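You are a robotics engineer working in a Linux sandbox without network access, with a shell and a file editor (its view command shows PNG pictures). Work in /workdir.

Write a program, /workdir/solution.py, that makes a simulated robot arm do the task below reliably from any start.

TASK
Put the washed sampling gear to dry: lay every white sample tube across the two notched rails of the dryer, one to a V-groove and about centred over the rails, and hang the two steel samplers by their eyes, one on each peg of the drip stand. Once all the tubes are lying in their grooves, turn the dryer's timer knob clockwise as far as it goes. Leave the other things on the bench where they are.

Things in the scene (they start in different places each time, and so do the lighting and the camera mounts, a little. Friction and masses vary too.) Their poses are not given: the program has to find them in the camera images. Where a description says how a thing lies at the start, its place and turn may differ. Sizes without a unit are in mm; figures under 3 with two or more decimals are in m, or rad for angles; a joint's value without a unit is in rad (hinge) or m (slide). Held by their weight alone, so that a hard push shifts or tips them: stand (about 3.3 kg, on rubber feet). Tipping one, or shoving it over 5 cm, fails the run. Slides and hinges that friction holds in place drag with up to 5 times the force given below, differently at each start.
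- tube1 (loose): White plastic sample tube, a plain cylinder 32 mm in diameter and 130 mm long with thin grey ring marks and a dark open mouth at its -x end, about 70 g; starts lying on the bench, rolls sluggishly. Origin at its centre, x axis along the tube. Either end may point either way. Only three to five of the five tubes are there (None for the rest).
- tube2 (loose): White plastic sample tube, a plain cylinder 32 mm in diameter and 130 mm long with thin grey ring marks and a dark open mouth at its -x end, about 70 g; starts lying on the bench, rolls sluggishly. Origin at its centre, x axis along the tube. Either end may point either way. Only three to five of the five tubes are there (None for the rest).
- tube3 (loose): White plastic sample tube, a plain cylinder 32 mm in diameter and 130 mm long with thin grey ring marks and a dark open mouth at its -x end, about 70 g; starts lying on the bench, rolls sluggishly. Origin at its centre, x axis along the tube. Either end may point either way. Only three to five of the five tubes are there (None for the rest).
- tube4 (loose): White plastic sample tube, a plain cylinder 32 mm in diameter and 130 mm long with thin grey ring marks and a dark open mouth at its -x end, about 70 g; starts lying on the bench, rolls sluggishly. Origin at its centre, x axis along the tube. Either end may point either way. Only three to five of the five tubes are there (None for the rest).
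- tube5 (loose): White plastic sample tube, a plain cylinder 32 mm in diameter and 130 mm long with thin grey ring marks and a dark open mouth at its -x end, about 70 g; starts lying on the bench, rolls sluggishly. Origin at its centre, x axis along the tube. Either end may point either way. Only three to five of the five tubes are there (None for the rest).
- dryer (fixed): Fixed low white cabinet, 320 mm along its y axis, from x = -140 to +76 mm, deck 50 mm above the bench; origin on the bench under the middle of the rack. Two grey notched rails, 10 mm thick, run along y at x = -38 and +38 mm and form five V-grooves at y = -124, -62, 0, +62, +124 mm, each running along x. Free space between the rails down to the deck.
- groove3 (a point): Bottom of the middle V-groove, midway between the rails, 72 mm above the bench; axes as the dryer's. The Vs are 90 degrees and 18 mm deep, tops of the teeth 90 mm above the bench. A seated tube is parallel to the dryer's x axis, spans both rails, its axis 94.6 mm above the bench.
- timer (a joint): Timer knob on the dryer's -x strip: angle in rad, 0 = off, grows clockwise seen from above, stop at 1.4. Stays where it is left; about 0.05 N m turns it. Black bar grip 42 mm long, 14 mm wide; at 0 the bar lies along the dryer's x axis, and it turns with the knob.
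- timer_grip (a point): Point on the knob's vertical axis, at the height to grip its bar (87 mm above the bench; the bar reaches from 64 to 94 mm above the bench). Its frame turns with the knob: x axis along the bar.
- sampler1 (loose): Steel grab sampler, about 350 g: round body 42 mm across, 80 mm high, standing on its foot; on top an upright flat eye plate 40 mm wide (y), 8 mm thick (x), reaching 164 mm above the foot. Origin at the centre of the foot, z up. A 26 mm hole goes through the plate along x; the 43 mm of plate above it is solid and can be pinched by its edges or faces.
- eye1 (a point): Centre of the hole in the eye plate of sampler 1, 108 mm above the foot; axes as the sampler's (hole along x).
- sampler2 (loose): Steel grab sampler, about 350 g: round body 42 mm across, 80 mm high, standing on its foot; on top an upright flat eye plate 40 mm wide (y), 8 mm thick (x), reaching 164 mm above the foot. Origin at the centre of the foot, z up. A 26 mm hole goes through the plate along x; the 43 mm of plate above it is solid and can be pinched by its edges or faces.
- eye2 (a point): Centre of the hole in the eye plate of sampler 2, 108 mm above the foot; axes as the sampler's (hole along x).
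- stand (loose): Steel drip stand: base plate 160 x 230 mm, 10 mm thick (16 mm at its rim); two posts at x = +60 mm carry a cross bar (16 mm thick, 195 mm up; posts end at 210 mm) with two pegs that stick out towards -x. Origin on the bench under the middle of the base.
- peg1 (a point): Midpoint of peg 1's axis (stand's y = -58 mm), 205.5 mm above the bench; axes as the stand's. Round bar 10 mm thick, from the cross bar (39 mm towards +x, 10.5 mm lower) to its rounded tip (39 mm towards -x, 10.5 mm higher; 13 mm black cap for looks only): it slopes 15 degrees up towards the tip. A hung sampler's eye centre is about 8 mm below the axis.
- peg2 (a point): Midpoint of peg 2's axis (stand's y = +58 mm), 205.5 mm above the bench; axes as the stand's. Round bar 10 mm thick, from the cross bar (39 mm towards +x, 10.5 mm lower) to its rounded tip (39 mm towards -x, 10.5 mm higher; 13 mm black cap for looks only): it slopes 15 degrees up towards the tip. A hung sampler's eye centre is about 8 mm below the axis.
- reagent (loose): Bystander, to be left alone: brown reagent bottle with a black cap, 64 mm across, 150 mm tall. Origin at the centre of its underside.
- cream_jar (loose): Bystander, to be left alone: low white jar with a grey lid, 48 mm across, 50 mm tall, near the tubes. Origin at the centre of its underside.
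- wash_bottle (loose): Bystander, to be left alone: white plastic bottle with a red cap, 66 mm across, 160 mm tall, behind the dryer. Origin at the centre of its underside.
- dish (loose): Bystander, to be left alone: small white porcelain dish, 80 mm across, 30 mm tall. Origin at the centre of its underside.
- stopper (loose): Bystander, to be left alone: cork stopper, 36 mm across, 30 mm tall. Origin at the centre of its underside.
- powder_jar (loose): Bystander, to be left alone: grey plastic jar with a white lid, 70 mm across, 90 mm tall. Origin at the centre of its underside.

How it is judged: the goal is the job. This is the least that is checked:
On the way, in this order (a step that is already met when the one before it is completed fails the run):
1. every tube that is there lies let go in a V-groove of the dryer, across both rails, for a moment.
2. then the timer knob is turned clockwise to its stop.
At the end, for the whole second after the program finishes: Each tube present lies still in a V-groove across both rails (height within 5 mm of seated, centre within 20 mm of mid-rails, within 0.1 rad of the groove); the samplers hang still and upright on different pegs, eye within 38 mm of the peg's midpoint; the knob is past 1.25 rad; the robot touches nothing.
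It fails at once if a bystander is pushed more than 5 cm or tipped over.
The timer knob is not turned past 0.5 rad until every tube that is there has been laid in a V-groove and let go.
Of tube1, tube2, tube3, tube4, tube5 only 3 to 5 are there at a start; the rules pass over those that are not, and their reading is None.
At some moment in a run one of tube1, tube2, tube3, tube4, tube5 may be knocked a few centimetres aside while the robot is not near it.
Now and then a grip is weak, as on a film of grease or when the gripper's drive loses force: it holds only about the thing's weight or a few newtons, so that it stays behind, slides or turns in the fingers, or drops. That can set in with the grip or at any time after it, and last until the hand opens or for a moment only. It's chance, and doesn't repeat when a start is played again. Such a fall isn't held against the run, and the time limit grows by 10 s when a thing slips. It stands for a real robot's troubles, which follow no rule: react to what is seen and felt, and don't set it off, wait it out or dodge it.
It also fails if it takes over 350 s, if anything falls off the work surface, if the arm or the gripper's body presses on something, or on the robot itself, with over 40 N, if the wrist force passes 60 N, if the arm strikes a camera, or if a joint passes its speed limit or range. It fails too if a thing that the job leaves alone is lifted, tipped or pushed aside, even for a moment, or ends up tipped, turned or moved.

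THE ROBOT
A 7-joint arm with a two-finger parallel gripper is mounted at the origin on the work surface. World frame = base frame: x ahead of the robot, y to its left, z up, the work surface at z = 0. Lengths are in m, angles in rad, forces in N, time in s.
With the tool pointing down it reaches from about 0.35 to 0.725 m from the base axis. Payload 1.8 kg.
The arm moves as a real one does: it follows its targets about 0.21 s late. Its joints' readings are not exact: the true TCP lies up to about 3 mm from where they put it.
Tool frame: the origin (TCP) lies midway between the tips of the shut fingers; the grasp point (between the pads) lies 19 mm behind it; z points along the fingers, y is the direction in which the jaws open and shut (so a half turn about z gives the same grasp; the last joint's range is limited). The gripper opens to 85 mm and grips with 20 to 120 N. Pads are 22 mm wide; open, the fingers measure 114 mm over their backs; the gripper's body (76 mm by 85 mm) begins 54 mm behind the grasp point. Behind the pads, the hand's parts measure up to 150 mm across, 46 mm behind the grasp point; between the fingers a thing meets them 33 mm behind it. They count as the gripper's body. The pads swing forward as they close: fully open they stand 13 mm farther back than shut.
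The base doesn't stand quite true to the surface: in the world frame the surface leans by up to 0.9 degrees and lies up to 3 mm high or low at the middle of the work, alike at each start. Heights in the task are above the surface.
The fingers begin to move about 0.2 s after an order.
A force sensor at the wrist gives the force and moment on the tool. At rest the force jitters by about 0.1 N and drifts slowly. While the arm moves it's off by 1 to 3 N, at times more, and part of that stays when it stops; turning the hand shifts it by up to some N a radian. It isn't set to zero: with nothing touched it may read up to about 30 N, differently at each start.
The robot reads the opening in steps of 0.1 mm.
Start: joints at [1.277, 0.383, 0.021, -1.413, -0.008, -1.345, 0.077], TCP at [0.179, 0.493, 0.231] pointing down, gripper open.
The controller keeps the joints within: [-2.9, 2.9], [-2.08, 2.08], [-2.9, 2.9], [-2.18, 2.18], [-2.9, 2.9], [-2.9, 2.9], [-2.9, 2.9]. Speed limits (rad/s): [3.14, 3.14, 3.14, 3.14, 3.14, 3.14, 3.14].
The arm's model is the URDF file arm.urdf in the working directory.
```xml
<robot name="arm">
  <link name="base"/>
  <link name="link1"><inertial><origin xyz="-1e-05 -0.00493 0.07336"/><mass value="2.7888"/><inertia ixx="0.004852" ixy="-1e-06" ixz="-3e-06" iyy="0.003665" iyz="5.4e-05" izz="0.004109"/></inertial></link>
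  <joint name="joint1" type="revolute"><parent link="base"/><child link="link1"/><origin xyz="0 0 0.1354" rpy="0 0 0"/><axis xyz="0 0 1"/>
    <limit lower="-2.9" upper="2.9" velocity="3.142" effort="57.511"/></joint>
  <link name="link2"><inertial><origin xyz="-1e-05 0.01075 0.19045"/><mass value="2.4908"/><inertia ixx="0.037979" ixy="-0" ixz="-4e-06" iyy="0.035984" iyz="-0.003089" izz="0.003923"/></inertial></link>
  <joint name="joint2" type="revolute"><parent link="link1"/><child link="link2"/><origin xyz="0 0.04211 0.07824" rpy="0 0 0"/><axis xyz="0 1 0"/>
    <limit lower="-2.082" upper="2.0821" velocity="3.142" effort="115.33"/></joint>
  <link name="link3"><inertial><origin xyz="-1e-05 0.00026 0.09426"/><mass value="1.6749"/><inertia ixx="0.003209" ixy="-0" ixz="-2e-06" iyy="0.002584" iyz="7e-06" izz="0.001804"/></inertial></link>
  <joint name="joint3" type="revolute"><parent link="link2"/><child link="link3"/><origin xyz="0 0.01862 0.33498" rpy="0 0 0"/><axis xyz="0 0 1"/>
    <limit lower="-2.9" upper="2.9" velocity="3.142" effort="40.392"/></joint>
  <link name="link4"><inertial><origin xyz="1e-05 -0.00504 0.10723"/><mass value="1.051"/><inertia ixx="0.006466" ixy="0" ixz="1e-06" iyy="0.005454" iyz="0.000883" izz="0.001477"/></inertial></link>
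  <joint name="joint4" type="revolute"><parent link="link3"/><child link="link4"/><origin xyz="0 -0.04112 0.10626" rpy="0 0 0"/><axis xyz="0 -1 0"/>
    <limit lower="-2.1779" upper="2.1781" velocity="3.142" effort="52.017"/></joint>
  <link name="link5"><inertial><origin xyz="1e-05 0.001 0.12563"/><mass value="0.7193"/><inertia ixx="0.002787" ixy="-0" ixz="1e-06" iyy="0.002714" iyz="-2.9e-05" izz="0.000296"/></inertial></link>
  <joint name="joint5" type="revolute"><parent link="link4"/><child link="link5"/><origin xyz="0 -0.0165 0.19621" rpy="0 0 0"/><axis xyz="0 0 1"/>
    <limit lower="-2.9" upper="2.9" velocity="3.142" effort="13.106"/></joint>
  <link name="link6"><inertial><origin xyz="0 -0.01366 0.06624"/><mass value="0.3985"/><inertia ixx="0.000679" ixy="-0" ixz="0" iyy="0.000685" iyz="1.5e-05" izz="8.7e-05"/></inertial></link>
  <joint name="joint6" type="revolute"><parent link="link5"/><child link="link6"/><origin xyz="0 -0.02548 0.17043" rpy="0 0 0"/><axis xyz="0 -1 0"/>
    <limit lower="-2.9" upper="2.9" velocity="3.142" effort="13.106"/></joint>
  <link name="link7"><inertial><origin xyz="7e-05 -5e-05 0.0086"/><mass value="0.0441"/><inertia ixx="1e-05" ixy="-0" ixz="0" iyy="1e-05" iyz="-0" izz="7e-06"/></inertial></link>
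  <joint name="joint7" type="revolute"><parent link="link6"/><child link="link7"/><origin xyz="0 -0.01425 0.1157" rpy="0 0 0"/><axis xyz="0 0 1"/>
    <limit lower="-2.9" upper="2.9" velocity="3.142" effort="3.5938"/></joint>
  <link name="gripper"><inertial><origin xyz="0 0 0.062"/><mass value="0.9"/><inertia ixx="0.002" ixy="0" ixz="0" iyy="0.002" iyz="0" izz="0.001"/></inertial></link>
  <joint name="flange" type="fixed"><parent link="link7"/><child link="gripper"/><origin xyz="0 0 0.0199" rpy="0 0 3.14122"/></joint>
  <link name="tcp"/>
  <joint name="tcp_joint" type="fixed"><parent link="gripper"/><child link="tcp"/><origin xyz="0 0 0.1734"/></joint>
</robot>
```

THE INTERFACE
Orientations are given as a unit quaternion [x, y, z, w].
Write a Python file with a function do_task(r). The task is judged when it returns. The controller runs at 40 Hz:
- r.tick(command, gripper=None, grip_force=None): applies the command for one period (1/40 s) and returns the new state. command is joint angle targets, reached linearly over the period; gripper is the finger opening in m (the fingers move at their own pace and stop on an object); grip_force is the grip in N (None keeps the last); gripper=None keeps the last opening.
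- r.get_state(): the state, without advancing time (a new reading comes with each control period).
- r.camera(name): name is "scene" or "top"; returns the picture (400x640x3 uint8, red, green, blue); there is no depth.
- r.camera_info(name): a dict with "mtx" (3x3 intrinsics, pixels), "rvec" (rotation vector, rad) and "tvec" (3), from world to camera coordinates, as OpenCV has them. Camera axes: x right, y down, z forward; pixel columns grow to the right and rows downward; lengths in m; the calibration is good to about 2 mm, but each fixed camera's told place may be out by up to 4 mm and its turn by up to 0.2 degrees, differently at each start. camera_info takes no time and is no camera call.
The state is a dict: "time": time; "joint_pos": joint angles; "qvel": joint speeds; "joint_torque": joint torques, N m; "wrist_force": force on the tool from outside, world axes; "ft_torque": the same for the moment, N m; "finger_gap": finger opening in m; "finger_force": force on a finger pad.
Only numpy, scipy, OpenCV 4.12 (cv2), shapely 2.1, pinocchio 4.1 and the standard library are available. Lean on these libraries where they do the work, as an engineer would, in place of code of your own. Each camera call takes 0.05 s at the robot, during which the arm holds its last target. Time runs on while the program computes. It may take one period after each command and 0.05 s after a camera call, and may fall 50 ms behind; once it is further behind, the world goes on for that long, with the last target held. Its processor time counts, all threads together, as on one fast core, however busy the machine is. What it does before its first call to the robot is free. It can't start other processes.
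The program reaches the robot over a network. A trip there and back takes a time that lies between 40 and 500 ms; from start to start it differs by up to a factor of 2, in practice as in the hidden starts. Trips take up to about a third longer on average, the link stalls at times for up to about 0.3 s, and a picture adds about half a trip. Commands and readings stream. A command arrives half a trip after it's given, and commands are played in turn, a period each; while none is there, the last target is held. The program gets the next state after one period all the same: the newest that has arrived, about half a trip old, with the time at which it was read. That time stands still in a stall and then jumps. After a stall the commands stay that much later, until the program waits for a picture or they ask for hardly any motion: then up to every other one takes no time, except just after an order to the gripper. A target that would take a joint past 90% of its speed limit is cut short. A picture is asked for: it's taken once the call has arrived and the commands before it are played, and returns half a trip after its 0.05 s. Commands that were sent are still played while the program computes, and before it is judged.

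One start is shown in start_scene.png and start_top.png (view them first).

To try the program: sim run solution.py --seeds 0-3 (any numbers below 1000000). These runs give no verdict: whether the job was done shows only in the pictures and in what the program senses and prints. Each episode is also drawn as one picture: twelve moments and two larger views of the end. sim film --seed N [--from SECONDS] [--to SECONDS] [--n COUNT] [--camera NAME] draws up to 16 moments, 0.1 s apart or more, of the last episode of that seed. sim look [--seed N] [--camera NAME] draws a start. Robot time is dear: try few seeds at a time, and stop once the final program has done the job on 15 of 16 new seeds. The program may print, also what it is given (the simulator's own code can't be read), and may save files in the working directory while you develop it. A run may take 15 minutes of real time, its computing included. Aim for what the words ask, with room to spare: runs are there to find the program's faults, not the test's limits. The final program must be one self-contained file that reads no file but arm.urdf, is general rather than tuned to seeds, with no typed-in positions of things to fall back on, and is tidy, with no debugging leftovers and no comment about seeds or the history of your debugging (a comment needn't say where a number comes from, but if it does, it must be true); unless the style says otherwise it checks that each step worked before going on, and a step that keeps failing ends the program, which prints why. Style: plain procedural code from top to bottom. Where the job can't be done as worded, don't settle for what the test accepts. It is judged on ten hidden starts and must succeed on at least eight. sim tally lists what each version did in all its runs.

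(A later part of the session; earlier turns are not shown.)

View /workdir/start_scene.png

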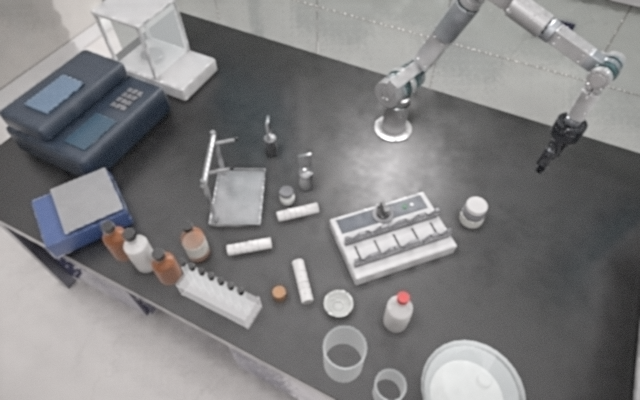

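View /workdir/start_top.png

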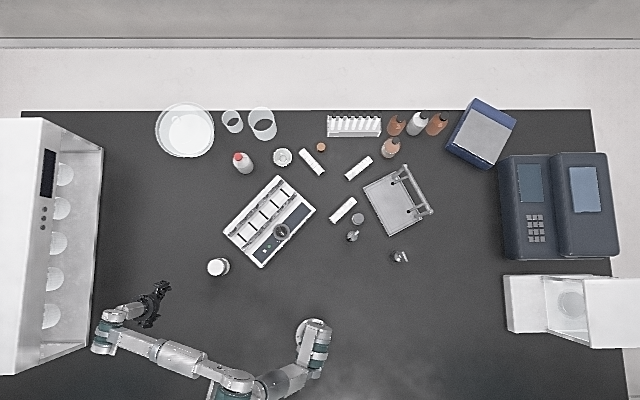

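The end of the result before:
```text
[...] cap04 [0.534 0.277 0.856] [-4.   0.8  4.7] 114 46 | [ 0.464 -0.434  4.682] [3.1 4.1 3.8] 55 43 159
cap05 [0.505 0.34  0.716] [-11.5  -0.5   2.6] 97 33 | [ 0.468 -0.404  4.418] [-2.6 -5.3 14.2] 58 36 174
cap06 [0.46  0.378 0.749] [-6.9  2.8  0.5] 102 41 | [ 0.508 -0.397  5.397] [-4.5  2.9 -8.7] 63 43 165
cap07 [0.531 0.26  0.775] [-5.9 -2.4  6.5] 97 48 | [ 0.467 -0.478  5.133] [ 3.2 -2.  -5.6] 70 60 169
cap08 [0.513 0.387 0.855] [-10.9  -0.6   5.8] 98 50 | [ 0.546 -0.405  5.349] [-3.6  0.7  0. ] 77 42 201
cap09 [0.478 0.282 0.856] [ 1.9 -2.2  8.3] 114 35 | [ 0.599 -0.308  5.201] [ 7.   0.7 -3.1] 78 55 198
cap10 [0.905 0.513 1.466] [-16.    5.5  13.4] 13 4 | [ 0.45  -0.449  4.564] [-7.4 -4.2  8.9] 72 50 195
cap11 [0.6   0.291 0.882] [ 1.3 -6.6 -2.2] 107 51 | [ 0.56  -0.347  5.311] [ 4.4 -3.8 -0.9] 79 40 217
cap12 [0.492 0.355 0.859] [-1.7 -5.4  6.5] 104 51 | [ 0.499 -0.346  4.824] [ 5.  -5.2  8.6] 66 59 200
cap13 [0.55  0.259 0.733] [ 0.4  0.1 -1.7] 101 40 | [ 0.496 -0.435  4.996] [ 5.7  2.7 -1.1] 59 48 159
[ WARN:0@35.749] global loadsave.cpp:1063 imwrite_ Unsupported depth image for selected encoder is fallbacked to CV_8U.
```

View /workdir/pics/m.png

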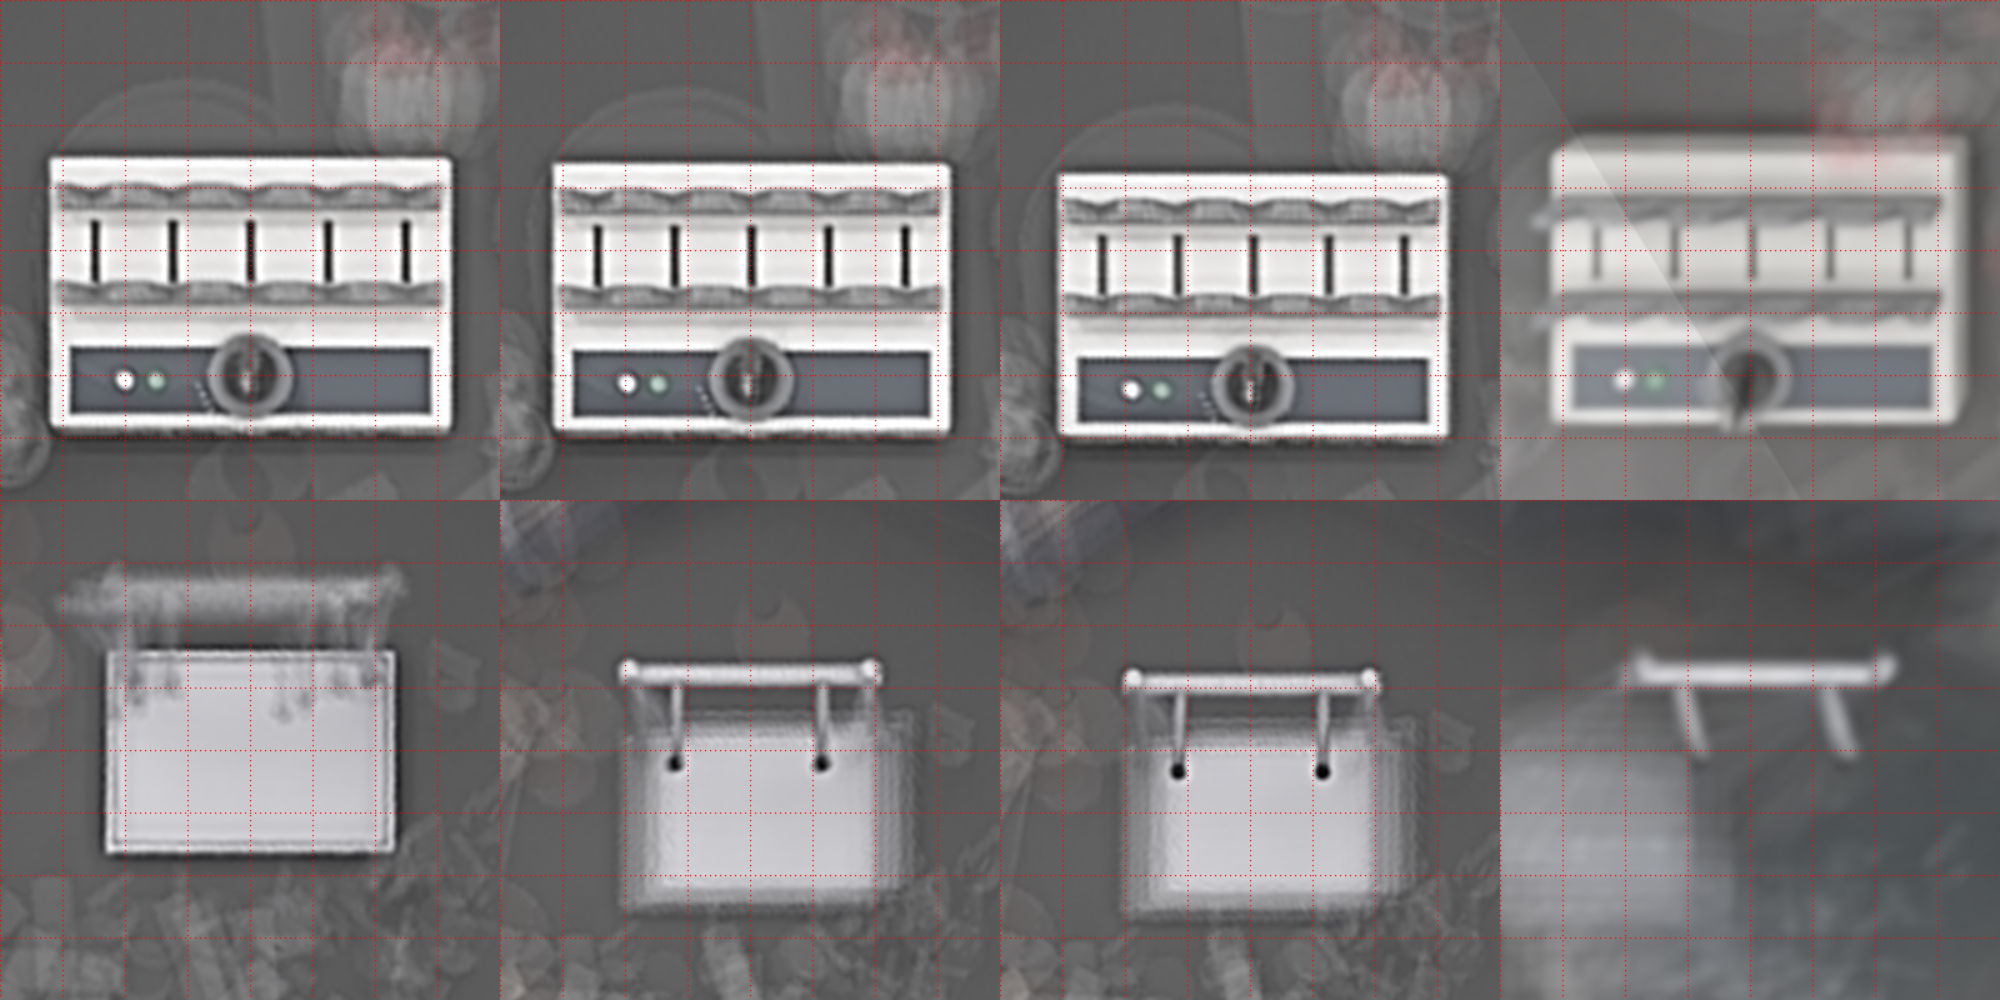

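```bash
cd /workdir; cat > dev/touch.py <<'E'
import numpy as np, pinocchio as pin, pickle, os
M=pin.buildModelFromUrdf('arm.urdf'); D=M.createData(); F=M.getFrameId('tcp')
def fk(q):
    pin.framesForwardKinematics(M,D,q); return D.oMf[F].translation.copy(),D.oMf[F].rotation.copy()
def down(a):
    c,s=np.cos(a),np.sin(a); return np.array([[c,s,0],[s,-c,0],[0,0,-1.]])
def ik(p,R,q):
    q=q.copy()
    for _ in range(30):
        p0,R0=fk(q); e=np.r_[p-p0,pin.log3(R@R0.T)]
        J=pin.computeFrameJacobian(M,D,q,F,pin.LOCAL_WORLD_ALIGNED); J[:,2]=0
        q+=J.T@np.linalg.solve(J@J.T+1e-5*np.eye(6),e)
        if abs(e).max()<1e-6:break
    return q
def do_task(r):
    log=[]; s=r.get_state(); q=np.array(s['joint_pos']); print(fk(q))
    def tick(qq,g=None):
        nonlocal q,s
        q=qq; s=r.tick(q,g); log.append((q,s,tag))
    def jm(q1,T):
        q0=q; n=int(T*40)
        for i in range(1,n+1):
            u=i/n; tick(q0+(q1-q0)*u**3*(10-15*u+6*u*u))
    def hold(T,g=None):
        for i in range(int(T*40)): tick(q,g)
    tag='start'; hold(1,0.0)
    R0=fk(q)[1]; off=np.arctan2(R0[1,0],R0[0,0])-q[0]
    for x,y in [(.2,.49),(.38,.05),(.69,-.12),(.42,-.45)]:
        R=down(np.arctan2(y,x)+off); tag='move'
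        g=q.copy(); g[0]=np.arctan2(y,x)
        jm(ik(np.array([x,y,.24]),R,g),2.0); hold(.3)
        p=np.array([x,y,.24])
        for i in range(1,81):
            u=i/80; p[2]=.24-.228*u**3*(10-15*u+6*u*u); tick(ik(p,R,q))
        tag='settle'; hold(1.2); f0=np.mean([l[1]['wrist_force'] for l in log[-8:]],0); print('err',(fk(s['joint_pos'])[0]-p)*1e3,f0)
        tag='probe'
        while s['wrist_force'][2]-f0[2]<4 and p[2]>-.015:
            p[2]-=.003/40; tick(ik(p,R,q))
        print('touch',x,y,fk(s['joint_pos'])[0]*1e3,p[2]*1e3); tag='press'; hold(.8); print('   held',fk(s['joint_pos'])[0]*1e3,s['wrist_force']-f0)
        tag='up'; z=p[2]
        for i in range(1,61):
            u=i/60; p[2]=z+(.24-z)*u**3*(10-15*u+6*u*u); tick(ik(p,R,q))
    pickle.dump(log,open('data/touch.pk','wb'))
E
sim run dev/touch.py --seeds 0
```

```text
seed 0: ran (52.68 s)
  peaks (forces smoothed over 0.04 s; joint_speed as a share of its limit): {'wrist_N': 17.76, 'joint_speed': 0.36}
  printed:
    (array([0.17396117, 0.49477154, 0.22643026]), array([[ 0.33265041,  0.94298709, -0.01091171],
           [ 0.94301974, -0.3327104 , -0.00418945],
           [-0.00758104, -0.00889634, -0.99993169]]))
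    err [ 0.26650434 -0.0664638   0.02590025] [ 3.32141852  3.87700462 -6.87914332]
    touch 0.2 0.49 [199.95185561 490.02789799   3.05567277] 1.3499999999999392
       held [199.94543033 489.9994028    2.99801043] [-1.25101748 -0.81068192  8.78917161]
    err [ 0.01435691 -0.00928129  0.01482653] [ 9.45671475 -2.75598538 -6.82803515]
    touch 0.38 0.05 [3.80032534e+02 5.00077402e+01 1.07772326e-01] -1.65000000000006
       held [3.80042720e+02 4.99982756e+01 4.32813651e-02] [-4.6713767   1.27338009 17.3497928 ]
    err [-0.00586305 -0.14312071  0.01233285] [ 9.61420372 -4.92912331 -6.81172734]
    touch 0.69 -0.12 [ 690.00768177 -119.95282541   -1.74919088] -3.4500000000000597
       held [ 690.02232054 -119.96549504   -1.80086356] [-2.738986    0.69256221  7.2742829 ]
    err [-0.08783401 -0.0983905   0.01448505] [  7.6359211  -10.60745718  -6.71223855]
    touch 0.42 -0.45 [ 419.82731694 -450.15920546   -3.58596612] -5.2500000000000675
       held [ 419.83270576 -450.17887121   -3.62455379] [-1.81817917  3.18979293  8.32933842]
seed 0 drawn, picture: /workdir/pics/film_15_0.png
1 run
```

View /workdir/pics/film_15_0.png

```bash
cd /workdir; cat > dev/t2.py <<'E'
import sys; sys.path.insert(0,'dev')
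from touch import *
np.set_printoptions(precision=2,suppress=True,linewidth=160)
L=pickle.load(open('data/touch.pk','rb'))
for i,(q,s,t) in enumerate(L):
    if i<40 and i%2==0: print(i,s['time'],s['finger_gap'],s['finger_force'])
idx=[i for i in range(1,len(L)) if L[i][2]=='press' and L[i-1][2]=='probe']
for k in idx[1:3]:
  for i in list(range(k-260,k-16,12))+list(range(k-16,k+50,2)):
    q,s,t=L[i]; print(i,t,'%.3f'%s['time'],fk(q)[0]*1e3,(fk(s['joint_pos'])[0]-fk(q)[0])*1e3,s['wrist_force'],s['ft_torque'],'%.4f %.1f'%(s['finger_gap'],s['finger_force']))
E
python3 dev/t2.py
```

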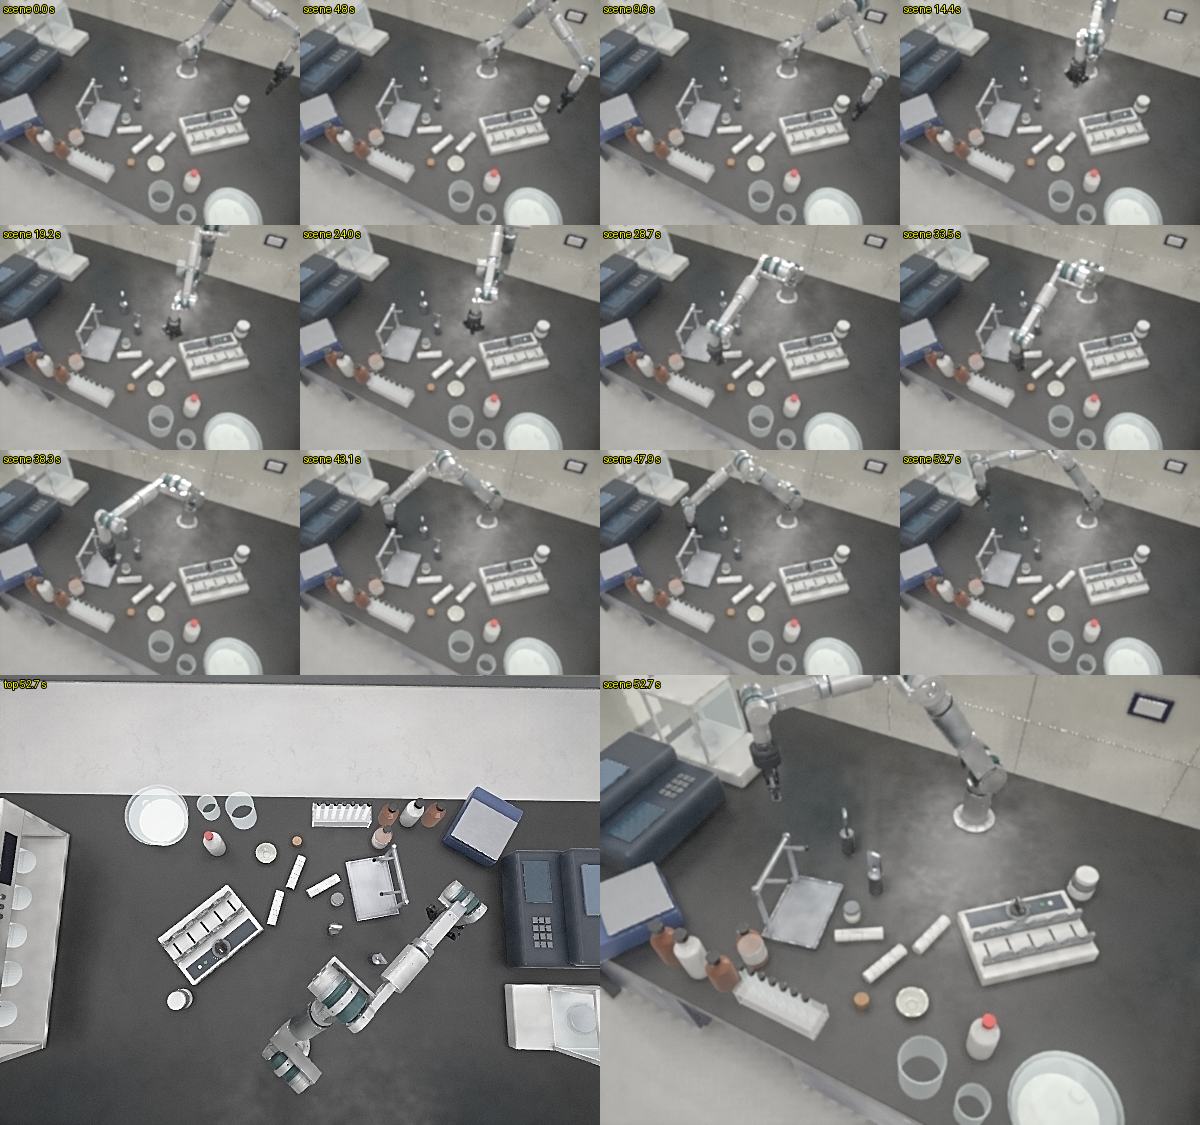

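```text
0 0.0 0.085432 0.0
2 0.025 0.085432 0.0
4 0.075 0.085432 0.0
6 0.1167 0.085432 0.0
8 0.175 0.085432 0.0
10 0.225 0.085432 0.0
12 0.2667 0.084842 0.0
14 0.2667 0.084842 0.0
16 0.375 0.070918 0.0
18 0.425 0.06383799999999999 0.0
20 0.475 0.056639999999999996 0.0
22 0.5167 0.050386 0.0
24 0.5833 0.040119999999999996 0.0
26 0.625 0.033512 0.0
28 0.675 0.025606 0.0
30 0.7167 0.01888 0.0
32 0.7667 0.010974 0.0
34 0.825 0.002124 0.0
36 0.8667 0.000118 0.0
38 0.925 0.0 0.0
636 move 15.867 [380.    50.    70.12] [ 0.68 -0.06 66.05] [10.25 -1.45 -7.35] [-0.15 -0.31 -0.09] 0.0000 0.0
648 move 16.175 [380.   50.   27.5] [ 0.63 -0.61 46.61] [ 9.24 -2.63 -6.62] [-0.16 -0.31 -0.09] 0.0000 0.0
660 move 16.400 [380.    50.    12.51] [ 0.34 -0.92 26.87] [ 8.23 -3.36 -6.68] [-0.16 -0.3  -0.08] 0.0000 0.0
672 settle 16.775 [380.  50.  12.] [ 0.16 -0.52  2.55] [ 9.15 -2.39 -6.86] [-0.16 -0.31 -0.1 ] 0.0000 0.0
684 settle 17.083 [380.  50.  12.] [ 0.12 -0.12  0.21] [ 9.69 -2.7  -6.39] [-0.17 -0.32 -0.1 ] 0.0000 0.0
696 settle 17.367 [380.  50.  12.] [ 0.1  -0.05  0.06] [ 9.44 -2.69 -6.75] [-0.16 -0.31 -0.09] 0.0000 0.0
708 settle 17.658 [380.  50.  12.] [ 0.06 -0.05  0.02] [ 9.42 -2.69 -6.74] [-0.17 -0.31 -0.09] 0.0000 0.0
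720 probe 17.967 [380.    50.    11.48] [0.01 0.02 0.54] [ 9.36 -2.85 -6.75] [-0.16 -0.31 -0.09] 0.0000 0.0
732 probe 18.275 [380.    50.    10.58] [0.21 0.02 0.95] [ 9.51 -2.73 -6.88] [-0.17 -0.32 -0.1 ] 0.0000 0.0
744 probe 18.575 [380.    50.     9.68] [-0.03  0.04  0.91] [ 9.41 -2.76 -6.27] [-0.17 -0.31 -0.1 ] 0.0000 0.0
756 probe 18.875 [380.    50.     8.78] [-0.02  0.05  0.95] [ 9.34 -2.68 -6.87] [-0.17 -0.31 -0.09] 0.0000 0.0
768 probe 19.183 [380.    50.     7.88] [-0.03  0.1   0.9 ] [ 9.3  -2.87 -6.48] [-0.17 -0.31 -0.08] 0.0000 0.0
780 probe 19.475 [380.    50.     6.98] [-0.03  0.09  0.94] [ 9.36 -2.65 -7.21] [-0.16 -0.31 -0.09] 0.0000 0.0
792 probe 19.775 [380.    50.     6.08] [-0.    0.02  0.95] [ 9.42 -2.41 -6.58] [-0.16 -0.31 -0.1 ] 0.0000 0.0
804 probe 20.083 [380.    50.     5.18] [0.01 0.01 0.92] [ 9.33 -2.19 -6.68] [-0.15 -0.31 -0.1 ] 0.0000 0.0
816 probe 20.375 [380.    50.     4.28] [0.01 0.01 0.95] [ 9.54 -2.62 -6.67] [-0.16 -0.31 -0.1 ] 0.0000 0.0
828 probe 20.683 [380.    50.     3.38] [-0.01  0.    0.91] [ 9.96 -2.67 -6.69] [-0.17 -0.32 -0.09] 0.0000 0.0
840 probe 20.975 [380.    50.     2.48] [0.02 0.01 0.95] [ 9.68 -2.52 -6.9 ] [-0.15 -0.31 -0.1 ] 0.0000 0.0
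852 probe 21.283 [380.    50.     1.58] [-0.01  0.    0.91] [ 9.42 -1.95 -6.42] [-0.14 -0.31 -0.09] 0.0000 0.0
864 probe 21.575 [380.    50.     0.68] [0.   0.   0.94] [ 9.57 -2.01 -6.72] [-0.15 -0.31 -0.09] 0.0000 0.0
876 probe 21.875 [380.    50.    -0.22] [-0.   -0.01  0.93] [ 9.47 -2.48 -7.05] [-0.14 -0.31 -0.1 ] 0.0000 0.0
880 probe 21.975 [380.    50.    -0.52] [-0.   -0.01  0.94] [ 9.45 -2.17 -6.39] [-0.15 -0.31 -0.09] 0.0000 0.0
882 probe 22.033 [380.    50.    -0.67] [ 0.   -0.01  0.92] [ 9.52 -2.09 -6.38] [-0.14 -0.31 -0.09] 0.0000 0.0
884 probe 22.075 [380.    50.    -0.82] [-0.   -0.01  1.01] [ 9.19 -2.17 -5.42] [-0.12 -0.26 -0.09] 0.0000 0.5
886 probe 22.125 [380.    50.    -0.97] [ 0.03 -0.01  1.14] [ 8.77 -2.13 -3.42] [-0.1  -0.2  -0.09] 0.0000 1.6
888 probe 22.150 [380.    50.    -1.12] [ 0.01 -0.    1.27] [ 8.39 -1.9  -3.08] [-0.11 -0.16 -0.09] 0.0000 1.9
890 probe 22.150 [380.    50.    -1.27] [ 0.01 -0.    1.42] [ 8.39 -1.9  -3.08] [-0.11 -0.16 -0.09] 0.0000 1.9
892 probe 22.150 [380.    50.    -1.42] [ 0.01 -0.    1.57] [ 8.39 -1.9  -3.08] [-0.11 -0.16 -0.09] 0.0000 1.9
894 probe 22.150 [380.    50.    -1.57] [ 0.01 -0.    1.72] [ 8.39 -1.9  -3.08] [-0.11 -0.16 -0.09] 0.0000 1.9
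896 press 22.367 [380.    50.    -1.65] [-0.    0.    1.73] [ 7.07 -1.54  3.43] [-0.07  0.18 -0.09] 0.0000 4.9
898 press 22.425 [380.    50.    -1.65] [ 0.01 -0.01  1.73] [ 7.11 -1.84  4.02] [-0.07  0.22 -0.09] 0.0000 5.2
900 press 22.475 [380.    50.    -1.65] [ 0.   -0.01  1.72] [ 7.12 -1.88  4.1 ] [-0.07  0.25 -0.09] 0.0000 5.4
902 press 22.525 [380.    50.    -1.65] [ 0.03 -0.01  1.73] [ 6.53 -1.91  4.56] [-0.06  0.27 -0.09] 0.0000 5.7
904 press 22.575 [380.    50.    -1.65] [ 0.01 -0.02  1.72] [ 6.15 -1.65  5.6 ] [-0.07  0.32 -0.09] 0.0000 6.1
906 press 22.625 [380.    50.    -1.65] [ 0.03 -0.    1.71] [ 6.23 -2.03  6.64] [-0.06  0.37 -0.09] 0.0000 6.6
908 press 22.683 [380.    50.    -1.65] [ 0.01 -0.01  1.7 ] [ 5.93 -1.68  7.83] [-0.03  0.43 -0.09] 0.0000 7.3
910 press 22.725 [380.    50.    -1.65] [ 0.01 -0.02  1.69] [ 5.45 -1.79  8.53] [-0.02  0.47 -0.08] 0.0000 7.7
912 press 22.783 [380.    50.    -1.65] [0.03 0.   1.7 ] [ 5.47 -1.63  9.35] [-0.    0.52 -0.09] 0.0000 8.1
914 press 22.825 [380.    50.    -1.65] [ 0.01 -0.01  1.69] [ 5.24 -1.05  9.54] [ 0.01  0.54 -0.09] 0.0000 8.3
916 press 22.875 [380.    50.    -1.65] [-0.   -0.03  1.69] [ 4.92 -1.36 10.14] [-0.01  0.55 -0.08] 0.0000 8.4
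918 press 22.925 [380.    50.    -1.65] [0.03 0.   1.7 ] [ 5.29 -1.38 10.35] [ 0.    0.56 -0.08] 0.0000 8.4
920 press 22.983 [380.    50.    -1.65] [ 0.02 -0.03  1.69] [ 5.13 -1.55 10.2 ] [ 0.    0.57 -0.09] 0.0000 8.5
922 press 23.025 [380.    50.    -1.65] [ 0.02 -0.03  1.69] [ 5.13 -1.41 10.38] [-0.    0.57 -0.08] 0.0000 8.5
924 press 23.075 [380.    50.    -1.65] [ 0.02 -0.01  1.69] [ 5.23 -1.7  10.44] [-0.    0.59 -0.09] 0.0000 8.5
926 press 23.117 [380.    50.    -1.65] [ 0.02 -0.01  1.69] [ 5.17 -1.53 10.25] [-0.    0.58 -0.08] 0.0000 8.5
928 up 23.175 [380.    50.    -1.64] [ 0.01 -0.02  1.68] [ 4.9  -1.54 10.45] [ 0.    0.58 -0.09] 0.0000 8.5
930 up 23.225 [380.    50.    -1.37] [ 0.02 -0.01  1.41] [ 4.83 -1.21 10.3 ] [-0.    0.58 -0.08] 0.0000 8.5
932 up 23.275 [380.    50.    -0.42] [ 0.01 -0.02  0.46] [ 5.04 -1.3  10.13] [ 0.    0.58 -0.09] 0.0000 8.5
934 up 23.333 [380.    50.     1.55] [ 0.02 -0.01 -1.5 ] [ 4.97 -1.42 10.31] [ 0.    0.59 -0.08] 0.0000 8.5
936 up 23.375 [380.    50.     4.78] [ 0.01 -0.02 -4.74] [ 4.95 -1.34 10.16] [ 0.    0.58 -0.08] 0.0000 8.5
938 up 23.417 [380.    50.     9.45] [ 0.04 -0.03 -9.4 ] [ 4.83 -1.45 10.32] [ 0.    0.59 -0.08] 0.0000 8.5
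940 up 23.475 [380.    50.    15.63] [  0.02  -0.01 -15.6 ] [ 5.06 -1.79 10.31] [ 0.    0.57 -0.09] 0.0000 8.5
942 up 23.525 [380.    50.    23.36] [  0.02  -0.02 -23.31] [ 5.47 -1.32  9.43] [ 0.02  0.48 -0.09] 0.0000 8.0
944 up 23.575 [380.   50.   32.6] [ -0.    -0.03 -32.45] [ 9.55 -1.59 -3.77] [-0.03 -0.29 -0.1 ] 0.0000 1.5
1154 move 28.825 [ 690.   -120.     12.51] [-0.02  0.34 40.22] [ 8.75 -5.92 -7.41] [-0.22 -0.28 -0.1 ] 0.0000 0.0
1166 settle 29.125 [ 690. -120.   12.] [ 0.02  0.16 13.11] [10.63 -5.17 -6.53] [-0.25 -0.3  -0.11] 0.0000 0.0
1178 settle 29.425 [ 690. -120.   12.] [-0.   -0.12  1.19] [ 9.58 -5.07 -6.63] [-0.24 -0.3  -0.1 ] 0.0000 0.0
1190 settle 29.733 [ 690. -120.   12.] [ 0.06 -0.12  0.18] [ 9.68 -5.07 -6.74] [-0.23 -0.29 -0.11] 0.0000 0.0
1202 settle 30.033 [ 690. -120.   12.] [-0.   -0.12  0.04] [ 9.5  -5.04 -6.82] [-0.24 -0.29 -0.11] 0.0000 0.0
1214 probe 30.150 [ 690.   -120.     11.48] [-0.01 -0.14  0.54] [ 9.47 -5.24 -6.71] [-0.23 -0.3  -0.1 ] 0.0000 0.0
1226 probe 30.617 [ 690.   -120.     10.58] [ 0.12 -0.17  1.19] [ 9.53 -5.01 -6.47] [-0.24 -0.3  -0.1 ] 0.0000 0.0
1238 probe 30.925 [ 690.   -120.      9.68] [-0.06 -0.15  0.93] [ 9.56 -5.18 -6.21] [-0.23 -0.3  -0.11] 0.0000 0.0
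1250 probe 31.225 [ 690.   -120.      8.78] [-0.01 -0.12  0.94] [ 9.96 -5.1  -6.34] [-0.24 -0.3  -0.1 ] 0.0000 0.0
1262 probe 31.525 [ 690.   -120.      7.88] [-0.02 -0.13  0.95] [ 9.79 -5.18 -6.74] [-0.24 -0.3  -0.11] 0.0000 0.0
1274 probe 31.817 [ 690.   -120.      6.98] [-0.01 -0.08  0.97] [ 9.99 -5.11 -6.3 ] [-0.23 -0.3  -0.1 ] 0.0000 0.0
1286 probe 32.125 [ 690.   -120.      6.08] [-0.02 -0.07  1.11] [ 9.79 -4.96 -6.23] [-0.24 -0.31 -0.1 ] 0.0000 0.0
1298 probe 32.425 [ 690.   -120.      5.18] [-0.02 -0.08  1.  ] [ 9.89 -5.04 -6.46] [-0.23 -0.31 -0.1 ] 0.0000 0.0
1310 probe 32.717 [ 690.   -120.      4.28] [-0.01 -0.04  0.94] [ 9.68 -5.18 -6.51] [-0.24 -0.3  -0.1 ] 0.0000 0.0
1322 probe 33.033 [ 690.   -120.      3.38] [-0.01 -0.04  0.92] [ 9.29 -5.31 -6.28] [-0.23 -0.29 -0.1 ] 0.0000 0.0
1334 probe 33.325 [ 690.   -120.      2.48] [-0.   -0.04  0.96] [ 9.89 -5.07 -6.36] [-0.23 -0.3  -0.1 ] 0.0000 0.0
1346 probe 33.617 [ 690.   -120.      1.58] [-0.01 -0.03  0.96] [ 9.73 -4.98 -6.76] [-0.24 -0.29 -0.11] 0.0000 0.0
1358 probe 33.925 [ 690.   -120.      0.68] [-0.01 -0.02  0.94] [ 9.68 -4.96 -6.13] [-0.24 -0.29 -0.11] 0.0000 0.0
1370 probe 34.225 [ 690.   -120.     -0.22] [-0.01  0.01  0.94] [ 9.71 -5.36 -6.55] [-0.25 -0.29 -0.1 ] 0.0000 0.0
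1382 probe 34.525 [ 690.   -120.     -1.12] [0.02 0.01 0.96] [ 9.73 -5.11 -6.13] [-0.24 -0.3  -0.11] 0.0000 0.0
1394 probe 34.825 [ 690.   -120.     -2.02] [0.   0.04 0.96] [ 9.7  -5.04 -6.3 ] [-0.24 -0.3  -0.11] 0.0000 0.0
1398 probe 34.925 [ 690.   -120.     -2.32] [-0.    0.01  0.92] [10.16 -5.17 -6.4 ] [-0.24 -0.3  -0.11] 0.0000 0.0
1400 probe 34.975 [ 690.   -120.     -2.47] [0.   0.02 0.95] [ 9.83 -5.34 -6.56] [-0.24 -0.31 -0.11] 0.0000 0.0
1402 probe 35.025 [ 690.   -120.     -2.62] [0.   0.04 0.95] [10.01 -4.99 -6.26] [-0.23 -0.3  -0.1 ] 0.0000 0.3
1404 probe 35.083 [ 690.   -120.     -2.77] [-0.    0.04  1.07] [ 9.57 -5.27 -5.45] [-0.21 -0.26 -0.11] 0.0000 0.6
1406 probe 35.133 [ 690.   -120.     -2.92] [0.01 0.04 1.21] [ 9.58 -4.81 -5.25] [-0.19 -0.2  -0.11] 0.0000 0.8
1408 probe 35.175 [ 690.   -120.     -3.07] [0.03 0.03 1.37] [ 9.23 -5.02 -4.89] [-0.18 -0.15 -0.11] 0.0000 0.9
1410 probe 35.217 [ 690.   -120.     -3.22] [0.01 0.02 1.5 ] [ 8.63 -4.76 -4.64] [-0.16 -0.1  -0.1 ] 0.0000 1.1
1412 probe 35.275 [ 690.   -120.     -3.37] [0.02 0.04 1.63] [ 8.2  -4.59 -3.78] [-0.14 -0.02 -0.09] 0.0000 1.4
1414 press 35.325 [ 690.   -120.     -3.45] [0.03 0.03 1.7 ] [ 8.16 -4.63 -2.51] [-0.11  0.01 -0.1 ] 0.0000 2.0
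1416 press 35.375 [ 690.   -120.     -3.45] [0.02 0.02 1.69] [ 8.06 -4.36 -1.95] [-0.08  0.07 -0.1 ] 0.0000 2.4
1418 press 35.417 [ 690.   -120.     -3.45] [0.01 0.04 1.67] [ 7.49 -4.27 -1.14] [-0.06  0.15 -0.1 ] 0.0000 2.8
1420 press 35.475 [ 690.   -120.     -3.45] [-0.01  0.01  1.66] [ 7.05 -4.03 -0.72] [-0.04  0.19 -0.1 ] 0.0000 3.1
1422 press 35.517 [ 690.   -120.     -3.45] [-0.    0.06  1.63] [ 7.19 -4.16 -0.28] [-0.03  0.21 -0.1 ] 0.0000 3.2
1424 press 35.575 [ 690.   -120.     -3.45] [0.01 0.02 1.65] [ 6.96 -4.1   0.15] [-0.03  0.24 -0.1 ] 0.0000 3.3
1426 press 35.625 [ 690.   -120.     -3.45] [0.01 0.05 1.65] [ 7.33 -4.3   0.43] [-0.02  0.24 -0.1 ] 0.0000 3.4
1428 press 35.675 [ 690.   -120.     -3.45] [ 0.02 -0.01  1.67] [ 7.09 -4.38  0.26] [-0.02  0.25 -0.1 ] 0.0000 3.4
1430 press 35.733 [ 690.   -120.     -3.45] [0.01 0.   1.65] [ 7.15 -4.29  0.62] [-0.02  0.25 -0.1 ] 0.0000 3.4
1432 press 35.775 [ 690.   -120.     -3.45] [0.02 0.01 1.66] [ 7.04 -4.    0.17] [-0.02  0.26 -0.1 ] 0.0000 3.4
1434 press 35.817 [ 690.   -120.     -3.45] [0.02 0.02 1.66] [ 6.78 -4.14  0.31] [-0.02  0.26 -0.1 ] 0.0000 3.5
1436 press 35.875 [ 690.   -120.     -3.45] [0.02 0.03 1.65] [ 6.89 -4.32  0.06] [-0.02  0.27 -0.1 ] 0.0000 3.5
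1438 press 35.933 [ 690.   -120.     -3.45] [-0.    0.03  1.65] [ 6.74 -4.1   0.21] [-0.02  0.26 -0.11] 0.0000 3.5
1440 press 35.967 [ 690.   -120.     -3.45] [0.01 0.03 1.66] [ 7.01 -4.21  0.31] [-0.02  0.27 -0.1 ] 0.0000 3.5
1442 press 36.025 [ 690.   -120.     -3.45] [0.01 0.05 1.66] [ 6.81 -4.43  0.62] [-0.02  0.26 -0.1 ] 0.0000 3.5
1444 press 36.075 [ 690.   -120.     -3.45] [0.01 0.02 1.65] [ 6.91 -4.25  0.18] [-0.02  0.26 -0.1 ] 0.0000 3.5
1446 up 36.125 [ 690.   -120.     -3.44] [0.03 0.06 1.64] [ 7.09 -4.31  0.33] [-0.02  0.27 -0.1 ] 0.0000 3.5
1448 up 36.183 [ 690.   -120.     -3.17] [0.03 0.03 1.38] [ 6.96 -4.37  0.3 ] [-0.02  0.26 -0.1 ] 0.0000 3.5
1450 up 36.225 [ 690.   -120.     -2.21] [0.02 0.02 0.41] [ 7.09 -4.06  0.45] [-0.02  0.27 -0.09] 0.0000 3.5
1452 up 36.275 [ 690.   -120.     -0.23] [-0.    0.   -1.59] [ 7.1  -4.07  0.61] [-0.02  0.26 -0.1 ] 0.0000 3.5
1454 up 36.325 [ 690.   -120.      3.03] [ 0.01  0.01 -4.84] [ 6.88 -4.2   0.34] [-0.02  0.26 -0.1 ] 0.0000 3.5
1456 up 36.375 [ 690.   -120.      7.73] [ 0.03  0.01 -9.5 ] [ 7.06 -4.23  0.7 ] [-0.02  0.26 -0.1 ] 0.0000 3.5
1458 up 36.425 [ 690.   -120.     13.96] [  0.03   0.03 -15.75] [ 6.8  -4.26  0.42] [-0.02  0.26 -0.1 ] 0.0000 3.5
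1460 up 36.467 [ 690.   -120.     21.75] [  0.02   0.02 -23.55] [ 7.08 -4.16  0.39] [-0.02  0.26 -0.1 ] 0.0000 3.5
1462 up 36.525 [ 690.   -120.     31.06] [ -0.01   0.01 -32.83] [ 8.76 -4.47 -0.56] [-0.06 -0.08 -0.11] 0.0000 3.0
```

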